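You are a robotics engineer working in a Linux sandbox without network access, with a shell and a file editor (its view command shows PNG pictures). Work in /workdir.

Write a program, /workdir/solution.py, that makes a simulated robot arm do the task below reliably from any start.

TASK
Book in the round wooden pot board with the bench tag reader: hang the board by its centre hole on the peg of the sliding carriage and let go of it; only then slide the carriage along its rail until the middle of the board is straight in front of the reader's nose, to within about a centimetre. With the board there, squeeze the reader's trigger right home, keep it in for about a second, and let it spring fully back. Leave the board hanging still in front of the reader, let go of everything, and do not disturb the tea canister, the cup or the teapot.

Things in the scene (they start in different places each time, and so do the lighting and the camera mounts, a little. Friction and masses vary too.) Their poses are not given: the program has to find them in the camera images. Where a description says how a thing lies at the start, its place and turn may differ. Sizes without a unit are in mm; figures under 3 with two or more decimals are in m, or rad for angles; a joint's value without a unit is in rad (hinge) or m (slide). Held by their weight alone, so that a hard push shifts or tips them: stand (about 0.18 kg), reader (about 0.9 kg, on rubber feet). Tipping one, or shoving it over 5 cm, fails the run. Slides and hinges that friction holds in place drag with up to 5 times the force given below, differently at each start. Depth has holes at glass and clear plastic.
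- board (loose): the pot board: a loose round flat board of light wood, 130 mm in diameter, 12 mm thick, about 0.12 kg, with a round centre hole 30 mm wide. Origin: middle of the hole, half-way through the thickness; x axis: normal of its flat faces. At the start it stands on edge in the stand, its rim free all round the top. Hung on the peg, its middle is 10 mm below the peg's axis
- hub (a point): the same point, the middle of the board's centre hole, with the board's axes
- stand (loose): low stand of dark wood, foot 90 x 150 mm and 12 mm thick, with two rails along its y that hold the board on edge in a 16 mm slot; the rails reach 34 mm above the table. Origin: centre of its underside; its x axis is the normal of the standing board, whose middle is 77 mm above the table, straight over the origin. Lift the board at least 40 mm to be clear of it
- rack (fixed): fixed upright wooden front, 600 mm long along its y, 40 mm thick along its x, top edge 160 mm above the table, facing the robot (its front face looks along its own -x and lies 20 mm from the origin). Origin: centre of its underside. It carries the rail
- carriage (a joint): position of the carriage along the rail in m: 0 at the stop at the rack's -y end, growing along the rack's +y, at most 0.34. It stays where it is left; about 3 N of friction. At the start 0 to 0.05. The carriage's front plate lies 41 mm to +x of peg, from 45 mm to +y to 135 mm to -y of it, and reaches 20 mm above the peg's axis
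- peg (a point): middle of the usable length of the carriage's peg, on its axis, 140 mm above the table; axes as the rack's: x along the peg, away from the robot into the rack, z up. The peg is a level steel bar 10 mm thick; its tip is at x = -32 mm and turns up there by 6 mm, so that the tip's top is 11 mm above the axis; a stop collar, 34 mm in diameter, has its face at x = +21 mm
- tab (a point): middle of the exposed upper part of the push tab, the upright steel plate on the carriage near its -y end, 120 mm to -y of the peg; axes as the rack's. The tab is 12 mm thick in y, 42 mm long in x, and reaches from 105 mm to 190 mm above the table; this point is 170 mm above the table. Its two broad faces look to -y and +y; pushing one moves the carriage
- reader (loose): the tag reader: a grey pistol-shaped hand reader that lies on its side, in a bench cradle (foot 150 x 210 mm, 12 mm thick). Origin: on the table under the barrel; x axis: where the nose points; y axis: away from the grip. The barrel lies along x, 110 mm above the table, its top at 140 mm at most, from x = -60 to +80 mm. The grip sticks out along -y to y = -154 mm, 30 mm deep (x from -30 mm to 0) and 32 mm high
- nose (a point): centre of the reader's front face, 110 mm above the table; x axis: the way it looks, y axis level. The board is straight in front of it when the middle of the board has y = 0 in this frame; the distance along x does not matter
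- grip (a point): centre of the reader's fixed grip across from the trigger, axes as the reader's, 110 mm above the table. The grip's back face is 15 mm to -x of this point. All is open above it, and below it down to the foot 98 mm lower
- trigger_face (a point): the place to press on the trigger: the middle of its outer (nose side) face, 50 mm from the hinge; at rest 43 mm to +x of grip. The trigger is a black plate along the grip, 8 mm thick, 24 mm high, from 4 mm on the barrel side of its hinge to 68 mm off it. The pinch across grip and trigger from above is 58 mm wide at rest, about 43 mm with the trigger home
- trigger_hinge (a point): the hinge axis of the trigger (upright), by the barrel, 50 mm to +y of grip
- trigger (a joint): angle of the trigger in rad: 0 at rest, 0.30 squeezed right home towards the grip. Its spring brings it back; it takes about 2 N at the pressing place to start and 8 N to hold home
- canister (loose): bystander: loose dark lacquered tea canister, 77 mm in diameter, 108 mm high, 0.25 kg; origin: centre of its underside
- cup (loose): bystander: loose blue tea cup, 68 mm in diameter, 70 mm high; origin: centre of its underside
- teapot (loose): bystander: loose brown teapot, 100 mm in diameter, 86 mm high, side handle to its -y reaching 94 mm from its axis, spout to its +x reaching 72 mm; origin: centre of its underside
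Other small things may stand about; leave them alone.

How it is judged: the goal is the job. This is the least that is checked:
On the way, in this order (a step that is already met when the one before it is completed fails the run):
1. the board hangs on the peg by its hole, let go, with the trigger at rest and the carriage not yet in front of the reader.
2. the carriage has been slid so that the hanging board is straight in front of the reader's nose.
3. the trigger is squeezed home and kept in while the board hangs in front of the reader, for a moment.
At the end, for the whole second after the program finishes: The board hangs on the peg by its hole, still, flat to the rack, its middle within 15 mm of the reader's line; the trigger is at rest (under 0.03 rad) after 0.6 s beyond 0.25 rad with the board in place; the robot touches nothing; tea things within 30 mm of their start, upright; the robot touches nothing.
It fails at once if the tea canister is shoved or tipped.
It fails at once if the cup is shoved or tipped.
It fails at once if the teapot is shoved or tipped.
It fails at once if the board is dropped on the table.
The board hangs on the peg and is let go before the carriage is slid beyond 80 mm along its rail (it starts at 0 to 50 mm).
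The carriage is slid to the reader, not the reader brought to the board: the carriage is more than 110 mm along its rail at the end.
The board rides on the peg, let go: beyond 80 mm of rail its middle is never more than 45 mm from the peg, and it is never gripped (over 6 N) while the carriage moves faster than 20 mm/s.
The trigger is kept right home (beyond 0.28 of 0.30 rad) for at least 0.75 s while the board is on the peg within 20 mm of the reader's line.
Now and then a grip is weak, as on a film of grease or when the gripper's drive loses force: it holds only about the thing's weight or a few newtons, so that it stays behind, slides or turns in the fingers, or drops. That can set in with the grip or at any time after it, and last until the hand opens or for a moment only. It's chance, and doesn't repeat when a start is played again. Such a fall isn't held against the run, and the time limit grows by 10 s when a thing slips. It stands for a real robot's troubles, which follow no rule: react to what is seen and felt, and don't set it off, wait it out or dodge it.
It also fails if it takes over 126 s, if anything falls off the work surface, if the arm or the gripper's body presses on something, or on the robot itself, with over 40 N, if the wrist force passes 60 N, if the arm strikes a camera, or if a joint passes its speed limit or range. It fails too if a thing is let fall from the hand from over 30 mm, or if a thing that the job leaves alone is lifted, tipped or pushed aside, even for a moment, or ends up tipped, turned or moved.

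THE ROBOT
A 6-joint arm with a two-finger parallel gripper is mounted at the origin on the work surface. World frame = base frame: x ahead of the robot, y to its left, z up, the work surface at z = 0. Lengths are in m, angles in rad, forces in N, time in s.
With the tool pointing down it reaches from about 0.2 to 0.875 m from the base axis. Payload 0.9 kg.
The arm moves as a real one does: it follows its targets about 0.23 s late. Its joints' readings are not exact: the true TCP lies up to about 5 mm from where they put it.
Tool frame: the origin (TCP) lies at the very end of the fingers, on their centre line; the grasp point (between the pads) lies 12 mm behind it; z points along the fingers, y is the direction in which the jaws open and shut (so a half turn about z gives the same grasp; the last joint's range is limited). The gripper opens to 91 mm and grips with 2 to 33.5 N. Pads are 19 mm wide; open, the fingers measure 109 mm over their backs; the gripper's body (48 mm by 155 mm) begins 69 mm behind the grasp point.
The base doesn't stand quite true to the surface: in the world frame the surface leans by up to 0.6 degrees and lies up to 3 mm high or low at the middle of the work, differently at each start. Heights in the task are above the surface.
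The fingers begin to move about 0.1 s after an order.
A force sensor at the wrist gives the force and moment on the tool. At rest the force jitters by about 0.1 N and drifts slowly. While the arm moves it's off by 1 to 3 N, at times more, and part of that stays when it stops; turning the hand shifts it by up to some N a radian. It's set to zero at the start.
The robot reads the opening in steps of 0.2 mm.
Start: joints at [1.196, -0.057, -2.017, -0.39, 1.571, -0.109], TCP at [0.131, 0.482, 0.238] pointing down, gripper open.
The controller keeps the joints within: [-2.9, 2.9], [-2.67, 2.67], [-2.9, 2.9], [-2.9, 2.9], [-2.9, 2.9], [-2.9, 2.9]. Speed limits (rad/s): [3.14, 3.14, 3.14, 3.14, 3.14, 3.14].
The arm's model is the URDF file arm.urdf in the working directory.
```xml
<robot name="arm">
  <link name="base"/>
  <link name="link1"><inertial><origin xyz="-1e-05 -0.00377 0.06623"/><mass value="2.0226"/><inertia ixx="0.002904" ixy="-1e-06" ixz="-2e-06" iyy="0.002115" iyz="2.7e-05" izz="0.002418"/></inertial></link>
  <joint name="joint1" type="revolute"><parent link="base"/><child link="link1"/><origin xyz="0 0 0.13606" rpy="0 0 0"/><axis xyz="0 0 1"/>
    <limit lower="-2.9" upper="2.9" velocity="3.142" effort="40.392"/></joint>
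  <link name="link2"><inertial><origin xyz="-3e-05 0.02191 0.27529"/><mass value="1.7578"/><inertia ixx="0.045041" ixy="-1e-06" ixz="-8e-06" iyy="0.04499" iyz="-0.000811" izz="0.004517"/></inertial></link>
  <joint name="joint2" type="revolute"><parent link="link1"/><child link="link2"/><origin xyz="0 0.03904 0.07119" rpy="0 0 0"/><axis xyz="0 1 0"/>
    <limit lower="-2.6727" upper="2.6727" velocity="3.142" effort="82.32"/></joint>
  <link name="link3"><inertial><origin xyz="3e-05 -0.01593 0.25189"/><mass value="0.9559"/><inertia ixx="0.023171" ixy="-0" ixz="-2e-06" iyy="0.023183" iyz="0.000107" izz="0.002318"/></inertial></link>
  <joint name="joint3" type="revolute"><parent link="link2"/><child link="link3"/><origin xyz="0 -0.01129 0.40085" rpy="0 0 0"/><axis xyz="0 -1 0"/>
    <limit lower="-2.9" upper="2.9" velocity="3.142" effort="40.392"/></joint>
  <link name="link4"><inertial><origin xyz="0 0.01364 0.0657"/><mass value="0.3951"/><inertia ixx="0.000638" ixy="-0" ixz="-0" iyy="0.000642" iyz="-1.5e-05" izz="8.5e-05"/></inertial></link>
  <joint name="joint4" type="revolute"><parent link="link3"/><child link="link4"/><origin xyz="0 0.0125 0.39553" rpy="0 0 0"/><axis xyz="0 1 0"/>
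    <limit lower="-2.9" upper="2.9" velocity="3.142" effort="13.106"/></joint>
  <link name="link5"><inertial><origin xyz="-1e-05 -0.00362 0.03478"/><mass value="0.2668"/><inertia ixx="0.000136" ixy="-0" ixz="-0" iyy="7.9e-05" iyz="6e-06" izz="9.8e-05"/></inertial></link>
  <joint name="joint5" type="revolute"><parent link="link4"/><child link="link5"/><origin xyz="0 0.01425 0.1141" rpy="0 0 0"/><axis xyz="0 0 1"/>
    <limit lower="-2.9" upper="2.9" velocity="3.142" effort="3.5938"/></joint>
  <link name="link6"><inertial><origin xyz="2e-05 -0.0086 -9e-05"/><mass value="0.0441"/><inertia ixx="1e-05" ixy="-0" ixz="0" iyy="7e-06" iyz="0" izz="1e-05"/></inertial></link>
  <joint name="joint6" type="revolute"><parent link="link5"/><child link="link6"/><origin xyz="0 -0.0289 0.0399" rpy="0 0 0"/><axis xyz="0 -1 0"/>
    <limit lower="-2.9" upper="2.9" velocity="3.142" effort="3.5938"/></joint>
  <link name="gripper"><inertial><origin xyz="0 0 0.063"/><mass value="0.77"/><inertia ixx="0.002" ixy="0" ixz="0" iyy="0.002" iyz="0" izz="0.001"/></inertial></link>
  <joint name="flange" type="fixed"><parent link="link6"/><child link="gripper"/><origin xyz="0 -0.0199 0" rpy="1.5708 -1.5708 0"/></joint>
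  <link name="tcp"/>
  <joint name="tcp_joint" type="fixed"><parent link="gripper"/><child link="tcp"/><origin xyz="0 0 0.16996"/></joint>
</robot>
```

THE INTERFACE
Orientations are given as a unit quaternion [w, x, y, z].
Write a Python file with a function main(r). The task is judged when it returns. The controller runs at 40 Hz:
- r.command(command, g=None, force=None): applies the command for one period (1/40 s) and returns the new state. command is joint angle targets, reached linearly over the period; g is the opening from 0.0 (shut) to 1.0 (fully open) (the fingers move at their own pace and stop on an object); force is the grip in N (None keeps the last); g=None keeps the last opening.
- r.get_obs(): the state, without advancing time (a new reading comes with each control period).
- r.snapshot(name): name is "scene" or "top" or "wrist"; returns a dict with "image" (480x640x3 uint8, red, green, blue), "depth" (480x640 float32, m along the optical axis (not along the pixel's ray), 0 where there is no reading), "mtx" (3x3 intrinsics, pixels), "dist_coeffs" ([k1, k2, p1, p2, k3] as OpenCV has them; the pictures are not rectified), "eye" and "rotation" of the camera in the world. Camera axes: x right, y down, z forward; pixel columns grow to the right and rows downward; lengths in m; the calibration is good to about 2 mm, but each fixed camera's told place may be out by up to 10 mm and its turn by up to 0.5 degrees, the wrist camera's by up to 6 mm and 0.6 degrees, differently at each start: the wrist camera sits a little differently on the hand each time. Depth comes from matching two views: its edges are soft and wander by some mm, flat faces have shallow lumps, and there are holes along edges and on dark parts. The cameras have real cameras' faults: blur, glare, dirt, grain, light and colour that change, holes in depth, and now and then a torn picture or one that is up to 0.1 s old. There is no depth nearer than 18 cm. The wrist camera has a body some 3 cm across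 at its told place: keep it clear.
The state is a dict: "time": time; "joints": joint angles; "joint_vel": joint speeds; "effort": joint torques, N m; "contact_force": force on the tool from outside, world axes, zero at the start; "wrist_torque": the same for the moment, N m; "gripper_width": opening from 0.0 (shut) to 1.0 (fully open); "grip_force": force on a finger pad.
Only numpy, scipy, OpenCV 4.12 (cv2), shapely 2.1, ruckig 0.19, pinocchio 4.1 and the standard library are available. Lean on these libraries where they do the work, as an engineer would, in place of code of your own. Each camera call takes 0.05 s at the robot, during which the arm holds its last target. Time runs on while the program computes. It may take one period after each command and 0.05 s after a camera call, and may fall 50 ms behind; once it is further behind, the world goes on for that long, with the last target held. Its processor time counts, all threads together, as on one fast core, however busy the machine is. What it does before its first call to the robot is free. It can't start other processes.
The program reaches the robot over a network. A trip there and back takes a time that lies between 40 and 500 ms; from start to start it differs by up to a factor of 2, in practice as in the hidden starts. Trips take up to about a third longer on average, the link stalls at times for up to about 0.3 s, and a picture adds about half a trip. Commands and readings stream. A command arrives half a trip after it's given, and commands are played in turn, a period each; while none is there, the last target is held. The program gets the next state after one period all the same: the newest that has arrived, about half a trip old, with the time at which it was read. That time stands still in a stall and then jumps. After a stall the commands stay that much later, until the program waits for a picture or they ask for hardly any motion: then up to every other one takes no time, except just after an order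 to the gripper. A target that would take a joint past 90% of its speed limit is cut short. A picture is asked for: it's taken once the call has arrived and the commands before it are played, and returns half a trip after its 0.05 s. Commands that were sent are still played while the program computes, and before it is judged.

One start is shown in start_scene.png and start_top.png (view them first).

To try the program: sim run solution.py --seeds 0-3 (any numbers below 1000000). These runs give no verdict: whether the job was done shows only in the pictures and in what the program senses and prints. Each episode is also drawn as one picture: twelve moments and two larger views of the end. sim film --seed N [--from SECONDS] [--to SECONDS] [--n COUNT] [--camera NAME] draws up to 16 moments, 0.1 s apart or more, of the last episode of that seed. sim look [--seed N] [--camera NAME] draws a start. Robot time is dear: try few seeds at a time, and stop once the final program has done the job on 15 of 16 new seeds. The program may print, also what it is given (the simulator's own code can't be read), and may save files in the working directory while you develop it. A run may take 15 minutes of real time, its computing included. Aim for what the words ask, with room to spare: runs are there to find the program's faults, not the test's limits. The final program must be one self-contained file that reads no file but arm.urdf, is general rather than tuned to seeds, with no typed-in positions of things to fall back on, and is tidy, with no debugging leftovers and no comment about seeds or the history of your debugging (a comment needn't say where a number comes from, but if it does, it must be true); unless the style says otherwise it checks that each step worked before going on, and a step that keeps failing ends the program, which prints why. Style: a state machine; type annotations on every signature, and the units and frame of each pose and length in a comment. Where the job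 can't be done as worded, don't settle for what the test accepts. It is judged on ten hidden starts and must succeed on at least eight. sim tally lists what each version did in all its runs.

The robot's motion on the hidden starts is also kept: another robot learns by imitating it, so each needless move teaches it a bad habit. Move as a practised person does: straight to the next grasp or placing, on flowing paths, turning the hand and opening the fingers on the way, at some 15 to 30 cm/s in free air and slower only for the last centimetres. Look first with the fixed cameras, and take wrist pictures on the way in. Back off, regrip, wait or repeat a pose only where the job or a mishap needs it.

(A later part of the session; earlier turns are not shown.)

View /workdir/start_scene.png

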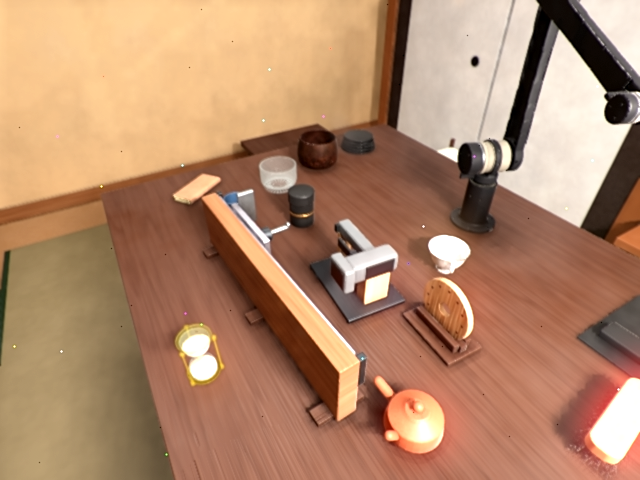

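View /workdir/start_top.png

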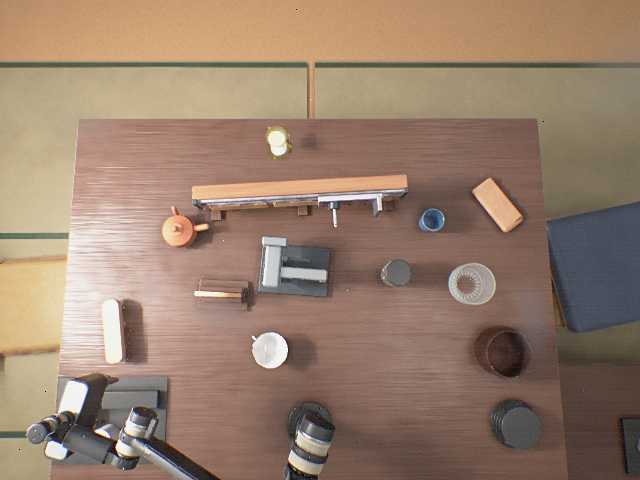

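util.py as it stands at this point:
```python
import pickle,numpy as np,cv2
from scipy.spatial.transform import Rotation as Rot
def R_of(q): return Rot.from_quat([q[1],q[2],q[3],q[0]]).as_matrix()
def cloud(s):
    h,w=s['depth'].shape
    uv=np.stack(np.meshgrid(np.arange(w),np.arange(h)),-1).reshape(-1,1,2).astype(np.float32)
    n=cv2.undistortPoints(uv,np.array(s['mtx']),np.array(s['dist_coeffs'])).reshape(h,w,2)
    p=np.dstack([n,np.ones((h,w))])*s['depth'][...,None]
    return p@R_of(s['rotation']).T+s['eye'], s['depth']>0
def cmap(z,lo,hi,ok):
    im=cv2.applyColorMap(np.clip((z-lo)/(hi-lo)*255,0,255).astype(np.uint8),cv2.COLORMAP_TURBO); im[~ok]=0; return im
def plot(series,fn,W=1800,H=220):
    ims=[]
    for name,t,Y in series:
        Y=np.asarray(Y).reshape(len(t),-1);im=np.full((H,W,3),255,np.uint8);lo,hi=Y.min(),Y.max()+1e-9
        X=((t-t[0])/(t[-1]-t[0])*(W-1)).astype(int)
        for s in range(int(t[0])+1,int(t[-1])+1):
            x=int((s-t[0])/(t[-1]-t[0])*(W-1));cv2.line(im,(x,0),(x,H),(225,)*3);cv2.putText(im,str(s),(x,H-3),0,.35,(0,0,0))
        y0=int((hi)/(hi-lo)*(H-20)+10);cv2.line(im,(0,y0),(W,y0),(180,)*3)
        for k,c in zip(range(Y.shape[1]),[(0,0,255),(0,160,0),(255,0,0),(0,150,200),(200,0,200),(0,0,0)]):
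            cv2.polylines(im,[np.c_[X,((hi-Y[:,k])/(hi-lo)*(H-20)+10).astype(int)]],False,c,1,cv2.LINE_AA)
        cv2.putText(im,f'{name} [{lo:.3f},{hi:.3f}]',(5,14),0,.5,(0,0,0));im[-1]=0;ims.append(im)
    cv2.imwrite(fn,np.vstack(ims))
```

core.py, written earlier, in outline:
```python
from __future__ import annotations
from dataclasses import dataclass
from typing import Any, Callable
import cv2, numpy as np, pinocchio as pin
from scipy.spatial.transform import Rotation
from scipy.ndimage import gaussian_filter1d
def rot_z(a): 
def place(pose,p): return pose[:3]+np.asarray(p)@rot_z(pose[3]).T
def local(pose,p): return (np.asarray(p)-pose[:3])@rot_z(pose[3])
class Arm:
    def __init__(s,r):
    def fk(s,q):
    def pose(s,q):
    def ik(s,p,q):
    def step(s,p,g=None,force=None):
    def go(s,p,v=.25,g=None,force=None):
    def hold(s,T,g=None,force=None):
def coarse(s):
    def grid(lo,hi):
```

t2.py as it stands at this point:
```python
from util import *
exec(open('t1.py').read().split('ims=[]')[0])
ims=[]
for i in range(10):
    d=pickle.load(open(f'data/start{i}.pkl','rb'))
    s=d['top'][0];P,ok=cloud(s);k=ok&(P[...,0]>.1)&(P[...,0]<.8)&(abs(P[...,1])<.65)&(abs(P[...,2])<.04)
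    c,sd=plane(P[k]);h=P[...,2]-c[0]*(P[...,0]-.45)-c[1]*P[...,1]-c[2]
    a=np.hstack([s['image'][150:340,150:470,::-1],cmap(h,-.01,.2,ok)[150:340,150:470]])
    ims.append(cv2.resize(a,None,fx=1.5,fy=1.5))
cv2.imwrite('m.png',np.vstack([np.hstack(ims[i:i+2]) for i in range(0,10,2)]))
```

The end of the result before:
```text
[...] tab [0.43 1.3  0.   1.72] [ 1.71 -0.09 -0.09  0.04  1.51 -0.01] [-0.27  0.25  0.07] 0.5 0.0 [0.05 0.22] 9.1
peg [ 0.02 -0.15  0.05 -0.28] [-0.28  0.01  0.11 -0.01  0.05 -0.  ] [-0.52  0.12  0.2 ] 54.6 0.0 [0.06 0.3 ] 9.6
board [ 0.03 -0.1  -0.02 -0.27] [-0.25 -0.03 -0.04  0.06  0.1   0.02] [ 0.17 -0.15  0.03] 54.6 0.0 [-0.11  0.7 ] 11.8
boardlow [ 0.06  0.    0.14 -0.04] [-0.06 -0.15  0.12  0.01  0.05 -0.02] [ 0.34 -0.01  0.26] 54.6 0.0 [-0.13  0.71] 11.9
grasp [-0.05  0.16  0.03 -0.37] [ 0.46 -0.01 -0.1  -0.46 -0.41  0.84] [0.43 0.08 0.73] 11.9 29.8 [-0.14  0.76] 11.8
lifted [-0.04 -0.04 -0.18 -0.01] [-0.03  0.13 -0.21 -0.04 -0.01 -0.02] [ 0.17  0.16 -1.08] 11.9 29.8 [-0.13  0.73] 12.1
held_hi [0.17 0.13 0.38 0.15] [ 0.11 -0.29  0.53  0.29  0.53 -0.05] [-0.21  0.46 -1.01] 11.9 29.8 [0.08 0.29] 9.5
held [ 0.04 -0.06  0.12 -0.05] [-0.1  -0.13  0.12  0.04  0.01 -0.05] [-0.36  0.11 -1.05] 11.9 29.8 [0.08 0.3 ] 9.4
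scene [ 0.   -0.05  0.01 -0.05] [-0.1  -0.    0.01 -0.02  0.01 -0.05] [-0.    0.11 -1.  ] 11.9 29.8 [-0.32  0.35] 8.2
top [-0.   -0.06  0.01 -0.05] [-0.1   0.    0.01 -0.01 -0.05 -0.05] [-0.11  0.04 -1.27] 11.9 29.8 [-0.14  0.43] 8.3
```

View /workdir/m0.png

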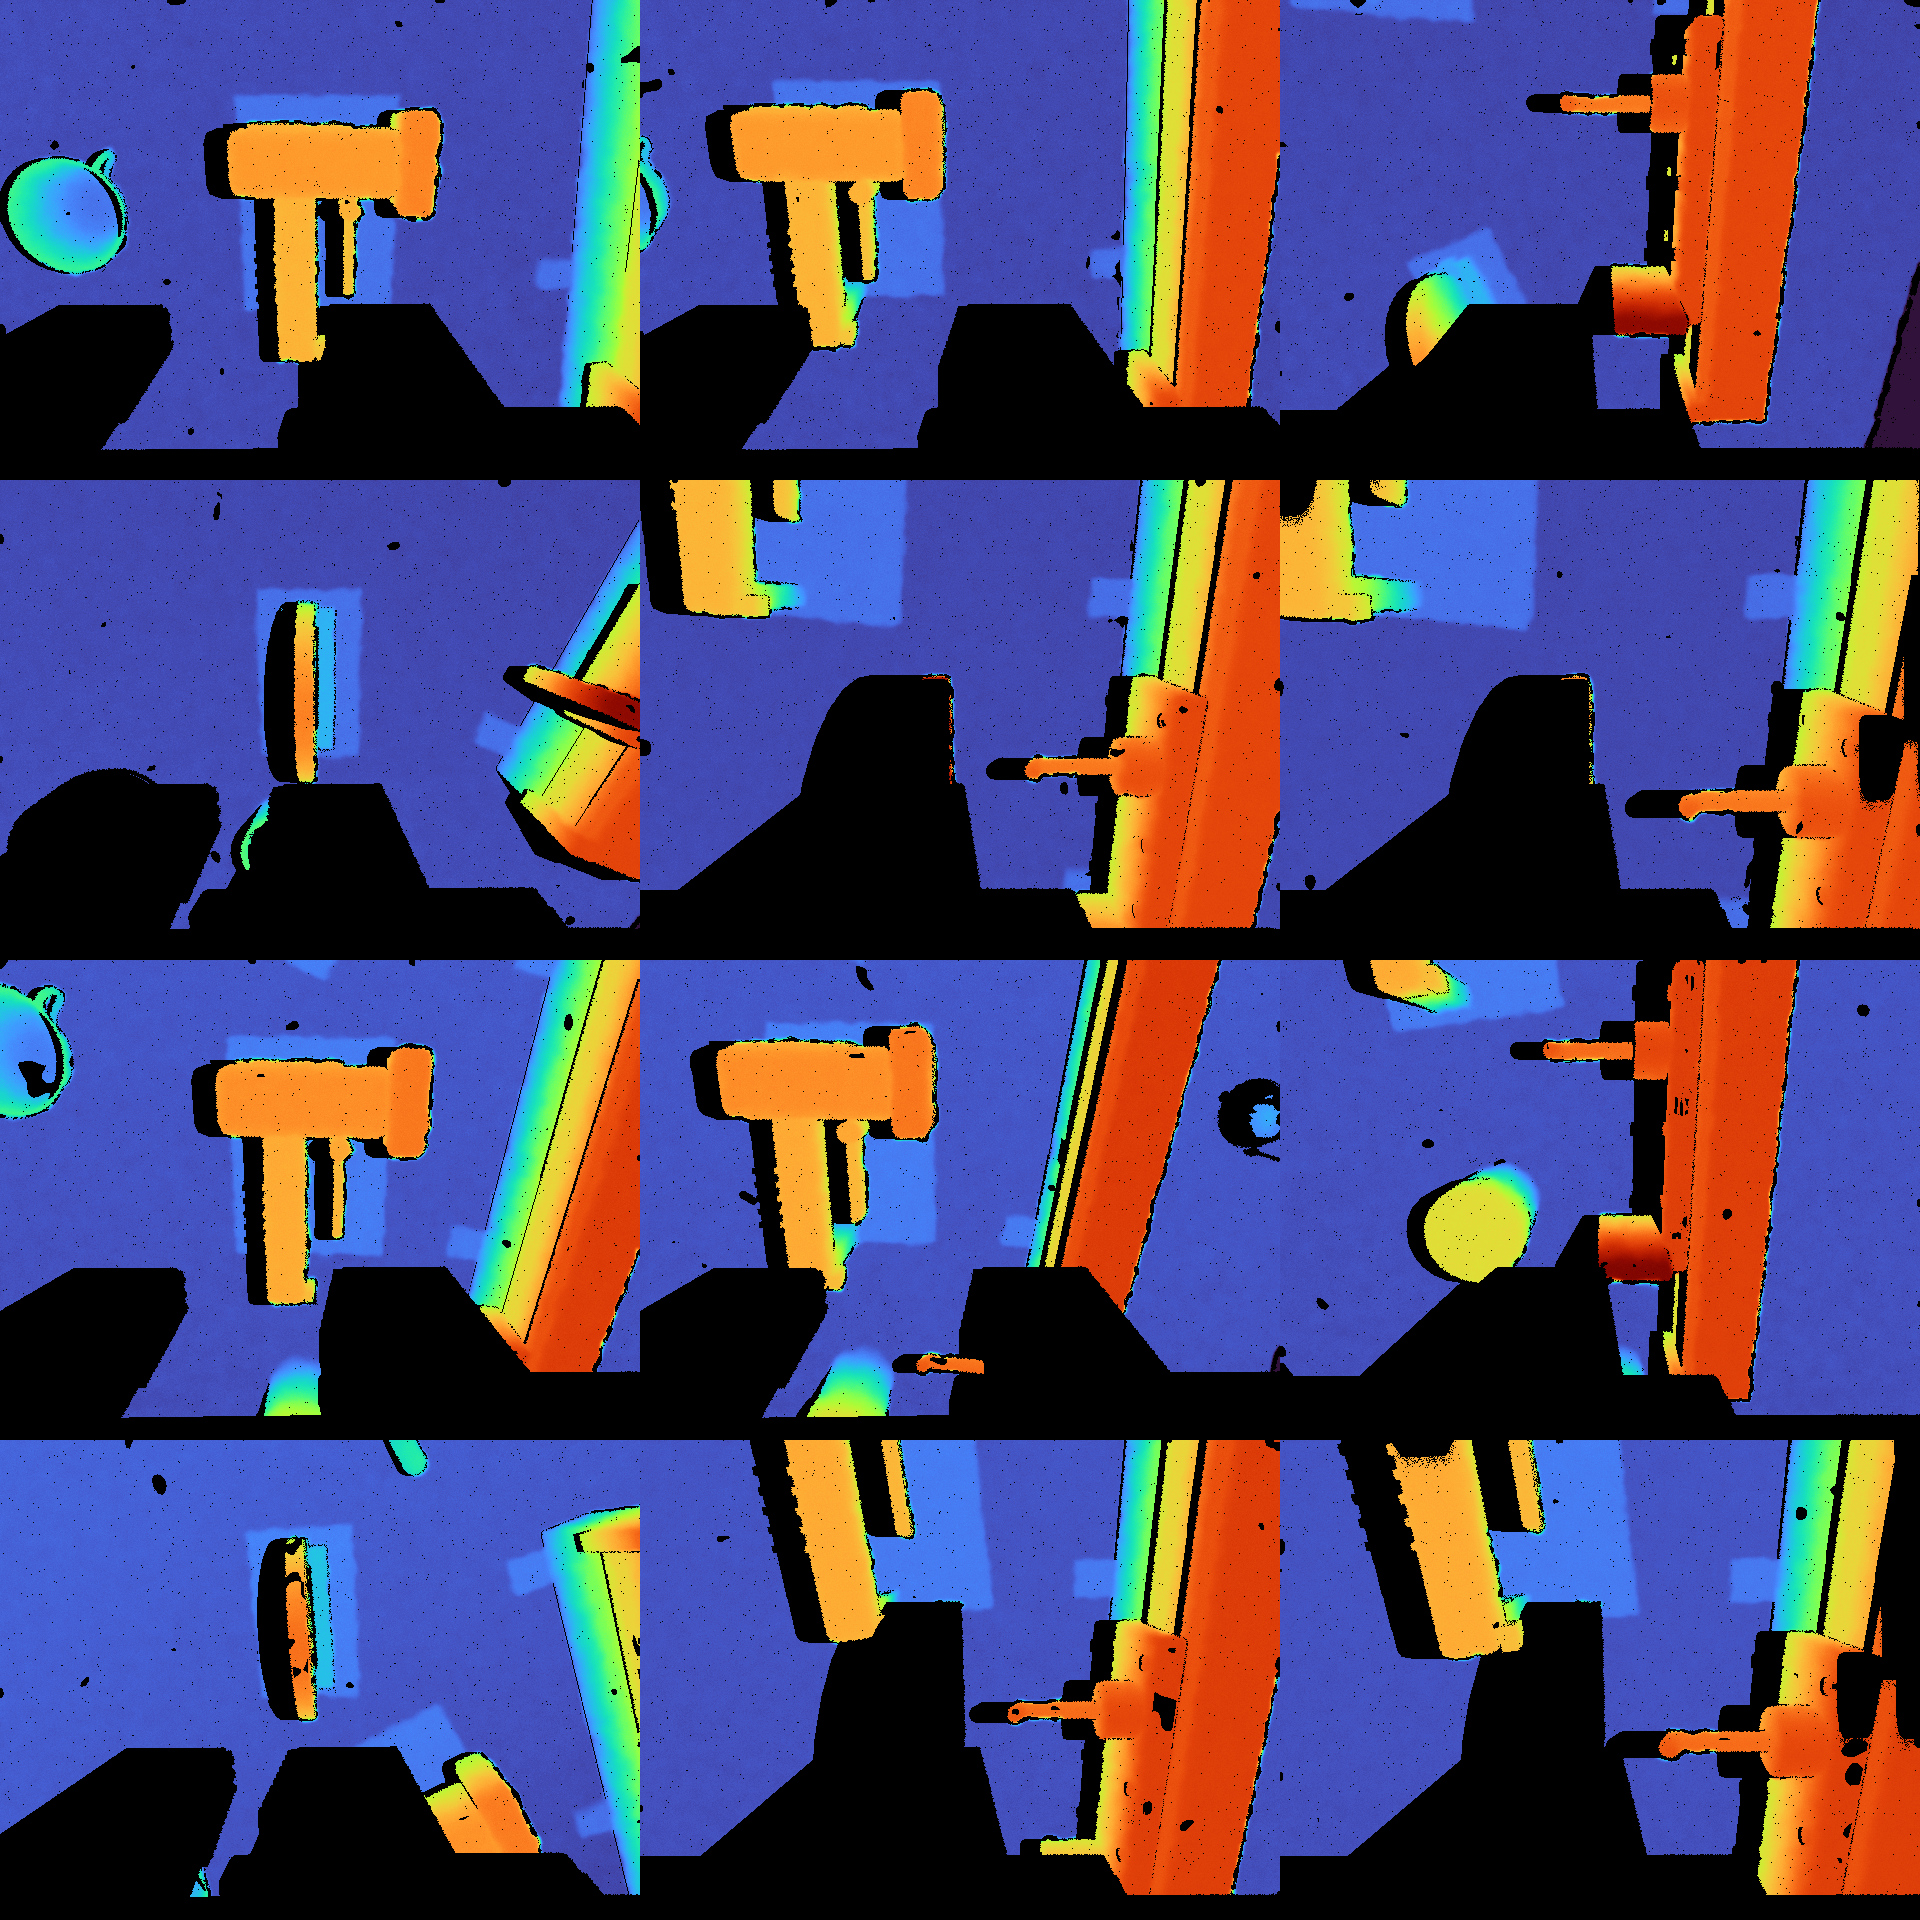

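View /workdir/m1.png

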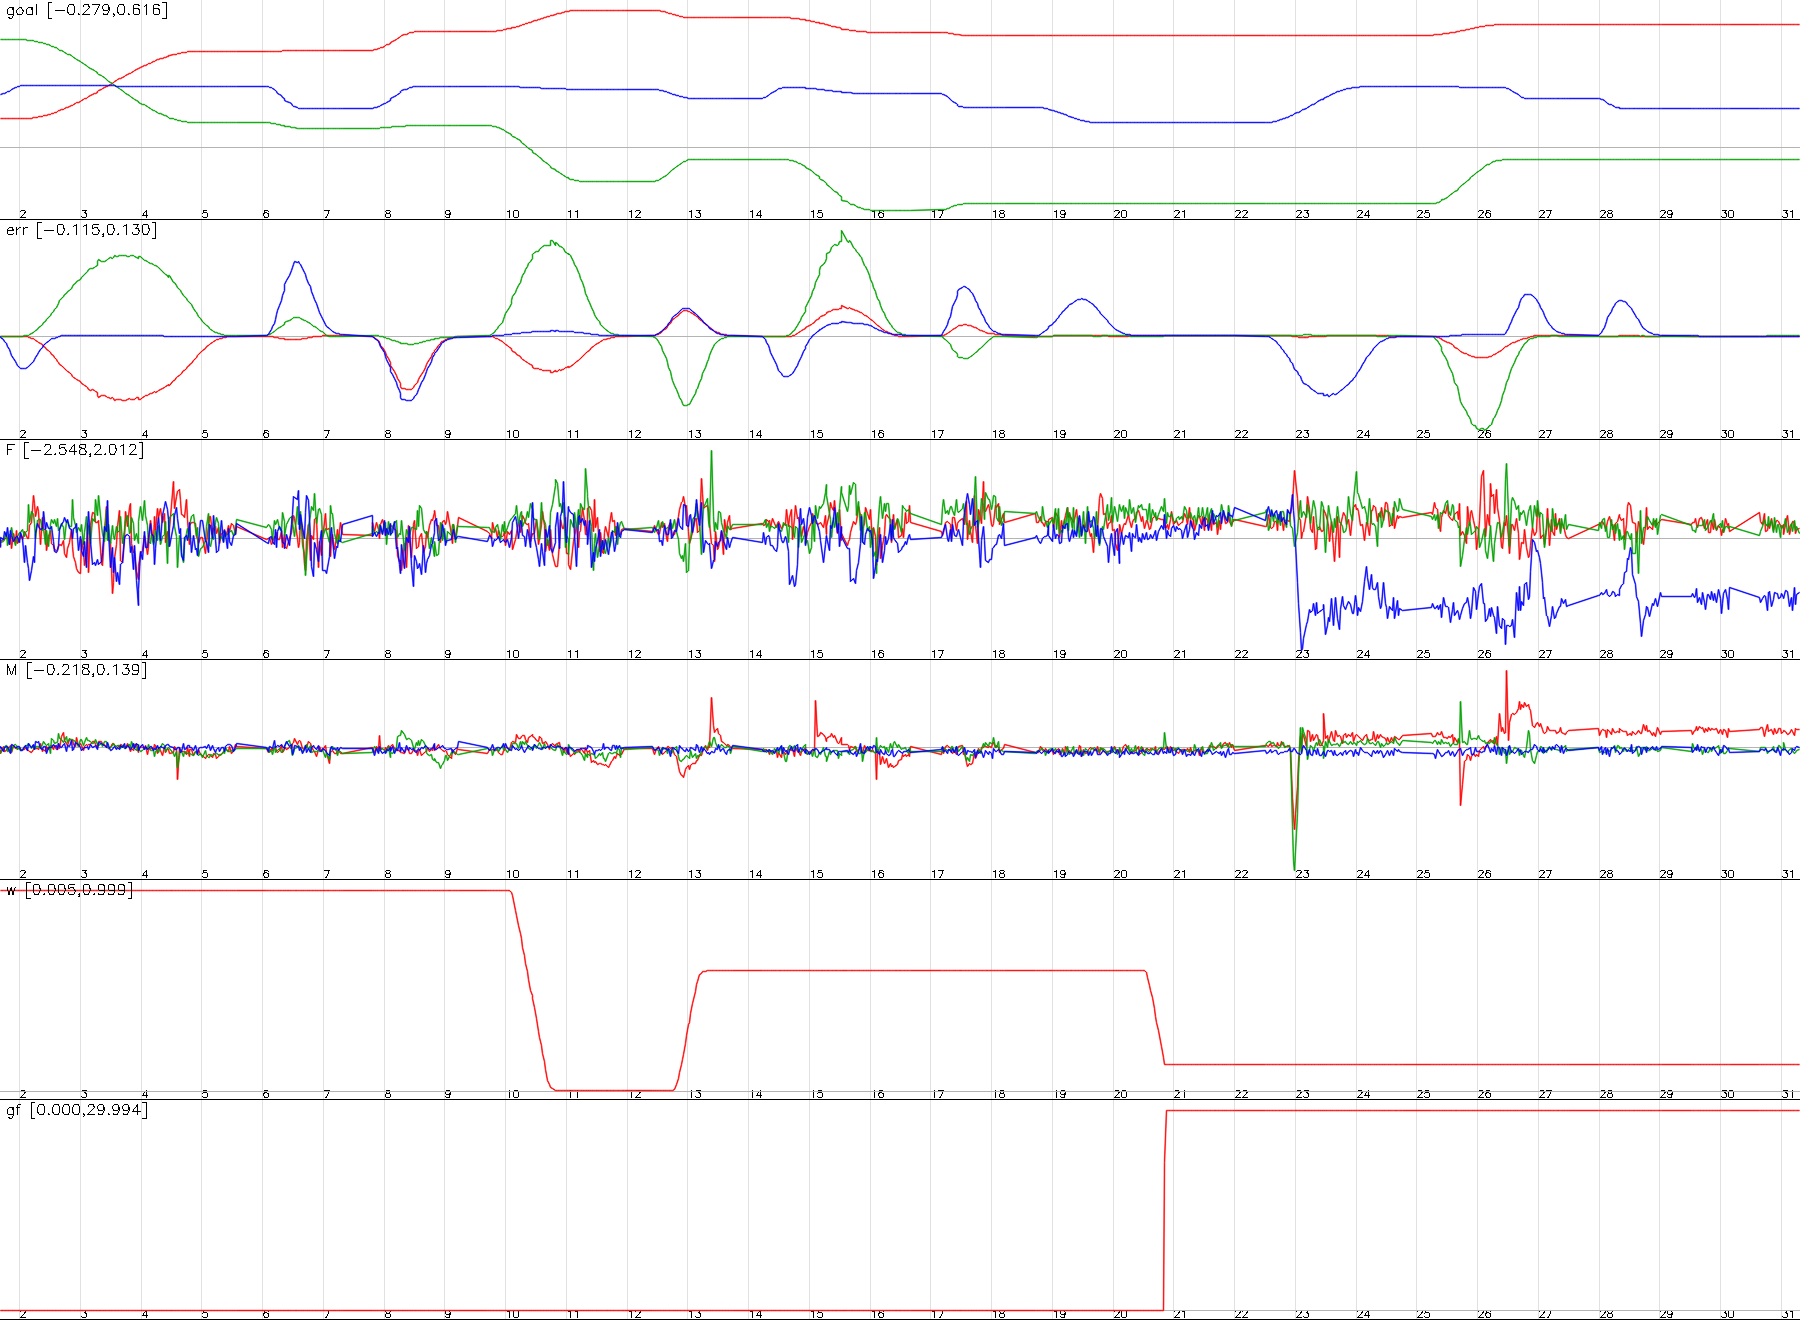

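```bash
cd /workdir; cat > t3.py <<'E'
from util import *
from core import *
np.set_printoptions(precision=1,suppress=True,linewidth=170)
ims=[]
for i in range(10):
    s=pickle.load(open(f'data/start{i}.pkl','rb'))['wrist'][0]
    m=(s['depth']==0).astype(np.uint8); m=cv2.morphologyEx(m,cv2.MORPH_OPEN,np.ones((3,3)))
    im=s['image'][...,::-1].copy(); c,_=cv2.findContours(m,cv2.RETR_LIST,cv2.CHAIN_APPROX_NONE); cv2.drawContours(im,c,-1,(0,255,0),1); ims.append(im[260:])
    c=max(c,key=cv2.contourArea); print(i,cv2.approxPolyDP(c,1.5,True)[:,0].tolist())
cv2.imwrite('m.png',cv2.resize(np.vstack([np.hstack(ims[i:i+2]) for i in range(0,10,2)]),None,fx=1.5,fy=1.5))
# orthographic views
ims=[]
for f in ['-252','283']:
  D=pickle.load(open(f'data/survey_{f}.pkl','rb'));S={s['name']:s for s in D['shots']};row=[]
  for n,fr,o in [('reader',D['reader'],(0,-.05)),('tab',D['rack'],(-.06,D['tab'][1]+.05))]:
    P,ok=cloud(S[n]);L=local(fr,P[ok]);Q=L[abs(L[:,2])<.009];L[:,2]-=np.median(Q[:,2]);L=L[np.argsort(L[:,2])]
    ij=np.round((L[:,:2]-o)*3000+[450,450]).astype(int);k=((ij>=1)&(ij<899)).all(1);H=np.full((900,900),-1.)
    for a in (-1,0,1):
      for b in (-1,0,1): np.maximum.at(H,(899-ij[k,1]+a,ij[k,0]+b),L[k,2])
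    im=cmap(H,.09,.2,H>-1);im[(H>.006)&(H<.02)]=(90,90,90)
    for t in np.arange(-.3,.3,.02):
      x=int((t-o[0])*3000+450);y=899-int((t-o[1])*3000+450)
      cv2.line(im,(x,0),(x,900),(160,160,160));cv2.line(im,(0,y),(900,y),(160,160,160));cv2.putText(im,f'{t*1e3:.0f}',(x,12),0,.4,(255,255,255));cv2.putText(im,f'{t*1e3:.0f}',(0,y),0,.4,(255,255,255))
    row.append(im)
    if n=='reader':
      for p in [(0,0),(.07,0),(-.015,-.09),(.024,-.07)]: print(p,np.median(L[(abs(L[:,:2]-p)<.004).all(1),2])*1e3)
  ims.append(np.hstack(row))
cv2.imwrite('m0.png',np.vstack(ims))
E
python3 t3.py
```

View /workdir/m.png

View /workdir/m0.png

```text
0 [[0, 340], [0, 479], [639, 479], [639, 425], [623, 408], [503, 407], [429, 304], [334, 304], [332, 306], [323, 306], [311, 347], [303, 366], [303, 406], [290, 412], [282, 434], [282, 448], [261, 448], [260, 441], [257, 442], [256, 449], [104, 450], [101, 448], [117, 423], [127, 420], [172, 348], [170, 326], [168, 323], [169, 314], [167, 308], [159, 304], [64, 305]]
1 [[639, 412], [530, 412], [446, 307], [349, 307], [347, 309], [339, 309], [324, 371], [324, 414], [318, 422], [313, 455], [121, 458], [135, 431], [139, 427], [146, 426], [179, 363], [187, 355], [187, 347], [184, 341], [186, 331], [183, 329], [184, 318], [181, 310], [177, 311], [176, 308], [79, 308], [0, 354], [0, 479], [639, 479]]
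2 [[639, 388], [624, 375], [509, 376], [438, 290], [346, 289], [343, 292], [336, 292], [320, 344], [320, 377], [315, 379], [312, 384], [307, 409], [134, 411], [133, 408], [136, 403], [147, 398], [186, 333], [186, 326], [184, 324], [186, 313], [183, 311], [184, 301], [181, 293], [175, 291], [83, 291], [0, 335], [0, 479], [639, 479]]
3 [[0, 326], [0, 479], [639, 479], [639, 372], [614, 373], [612, 370], [608, 370], [603, 373], [520, 373], [443, 285], [349, 285], [347, 287], [340, 287], [330, 317], [326, 337], [324, 338], [323, 373], [317, 379], [310, 406], [245, 404], [156, 405], [134, 403], [139, 394], [147, 393], [187, 328], [188, 321], [185, 316], [186, 306], [184, 304], [185, 293], [183, 286], [176, 283], [85, 283]]
4 [[0, 353], [0, 479], [639, 479], [639, 416], [637, 414], [520, 414], [441, 307], [347, 308], [345, 310], [337, 310], [320, 370], [319, 413], [311, 420], [306, 439], [306, 452], [304, 454], [281, 452], [190, 453], [181, 451], [120, 451], [137, 423], [146, 421], [147, 416], [187, 349], [185, 341], [186, 329], [183, 324], [184, 314], [182, 309], [178, 309], [175, 306], [82, 306]]
5 [[639, 400], [526, 401], [441, 298], [344, 299], [333, 302], [329, 321], [316, 362], [316, 401], [308, 407], [302, 428], [301, 442], [115, 443], [114, 441], [128, 418], [137, 417], [173, 355], [176, 353], [176, 350], [179, 348], [181, 336], [178, 331], [180, 327], [177, 320], [178, 308], [176, 307], [176, 302], [171, 302], [169, 299], [72, 299], [0, 338], [0, 479], [639, 479]]
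6 [[0, 344], [0, 479], [639, 479], [639, 409], [536, 409], [448, 302], [350, 302], [347, 305], [339, 305], [323, 365], [323, 409], [315, 417], [310, 437], [309, 452], [114, 453], [131, 425], [139, 423], [144, 417], [184, 348], [184, 340], [182, 339], [184, 329], [180, 321], [180, 307], [174, 306], [172, 302], [75, 303]]
7 [[639, 401], [635, 398], [619, 399], [616, 397], [612, 399], [514, 399], [437, 299], [340, 299], [329, 303], [310, 363], [311, 399], [304, 400], [299, 404], [292, 424], [291, 438], [116, 440], [111, 438], [126, 416], [131, 417], [138, 408], [138, 405], [177, 345], [178, 338], [175, 331], [177, 323], [174, 322], [175, 311], [173, 304], [168, 303], [166, 300], [70, 300], [0, 337], [0, 479], [639, 479]]
8 [[0, 339], [0, 479], [639, 479], [639, 414], [627, 407], [570, 408], [560, 395], [557, 396], [560, 408], [512, 408], [435, 302], [339, 303], [329, 306], [309, 364], [309, 406], [300, 409], [296, 413], [289, 434], [288, 447], [120, 446], [107, 444], [124, 418], [130, 418], [134, 414], [134, 411], [177, 345], [177, 337], [175, 336], [176, 325], [173, 319], [174, 310], [171, 303], [163, 300], [70, 301]]
9 [[0, 343], [0, 479], [639, 479], [639, 402], [532, 403], [448, 299], [350, 299], [348, 301], [340, 301], [324, 365], [324, 403], [317, 411], [313, 427], [312, 444], [193, 445], [176, 443], [124, 444], [122, 442], [138, 417], [145, 417], [187, 345], [188, 335], [186, 334], [186, 328], [188, 324], [184, 317], [185, 307], [183, 301], [176, 298], [81, 298]]
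(0, 0) 132.93798720934885
(0.07, 0) 140.068396566581
(-0.015, -0.09) 125.71015254662241
(0.024, -0.07) 120.91410442581174
(0, 0) 134.2327091939791
(0.07, 0) 140.34271652593728
(-0.015, -0.09) 125.9115358980214
(0.024, -0.07) 120.20869641563114
```

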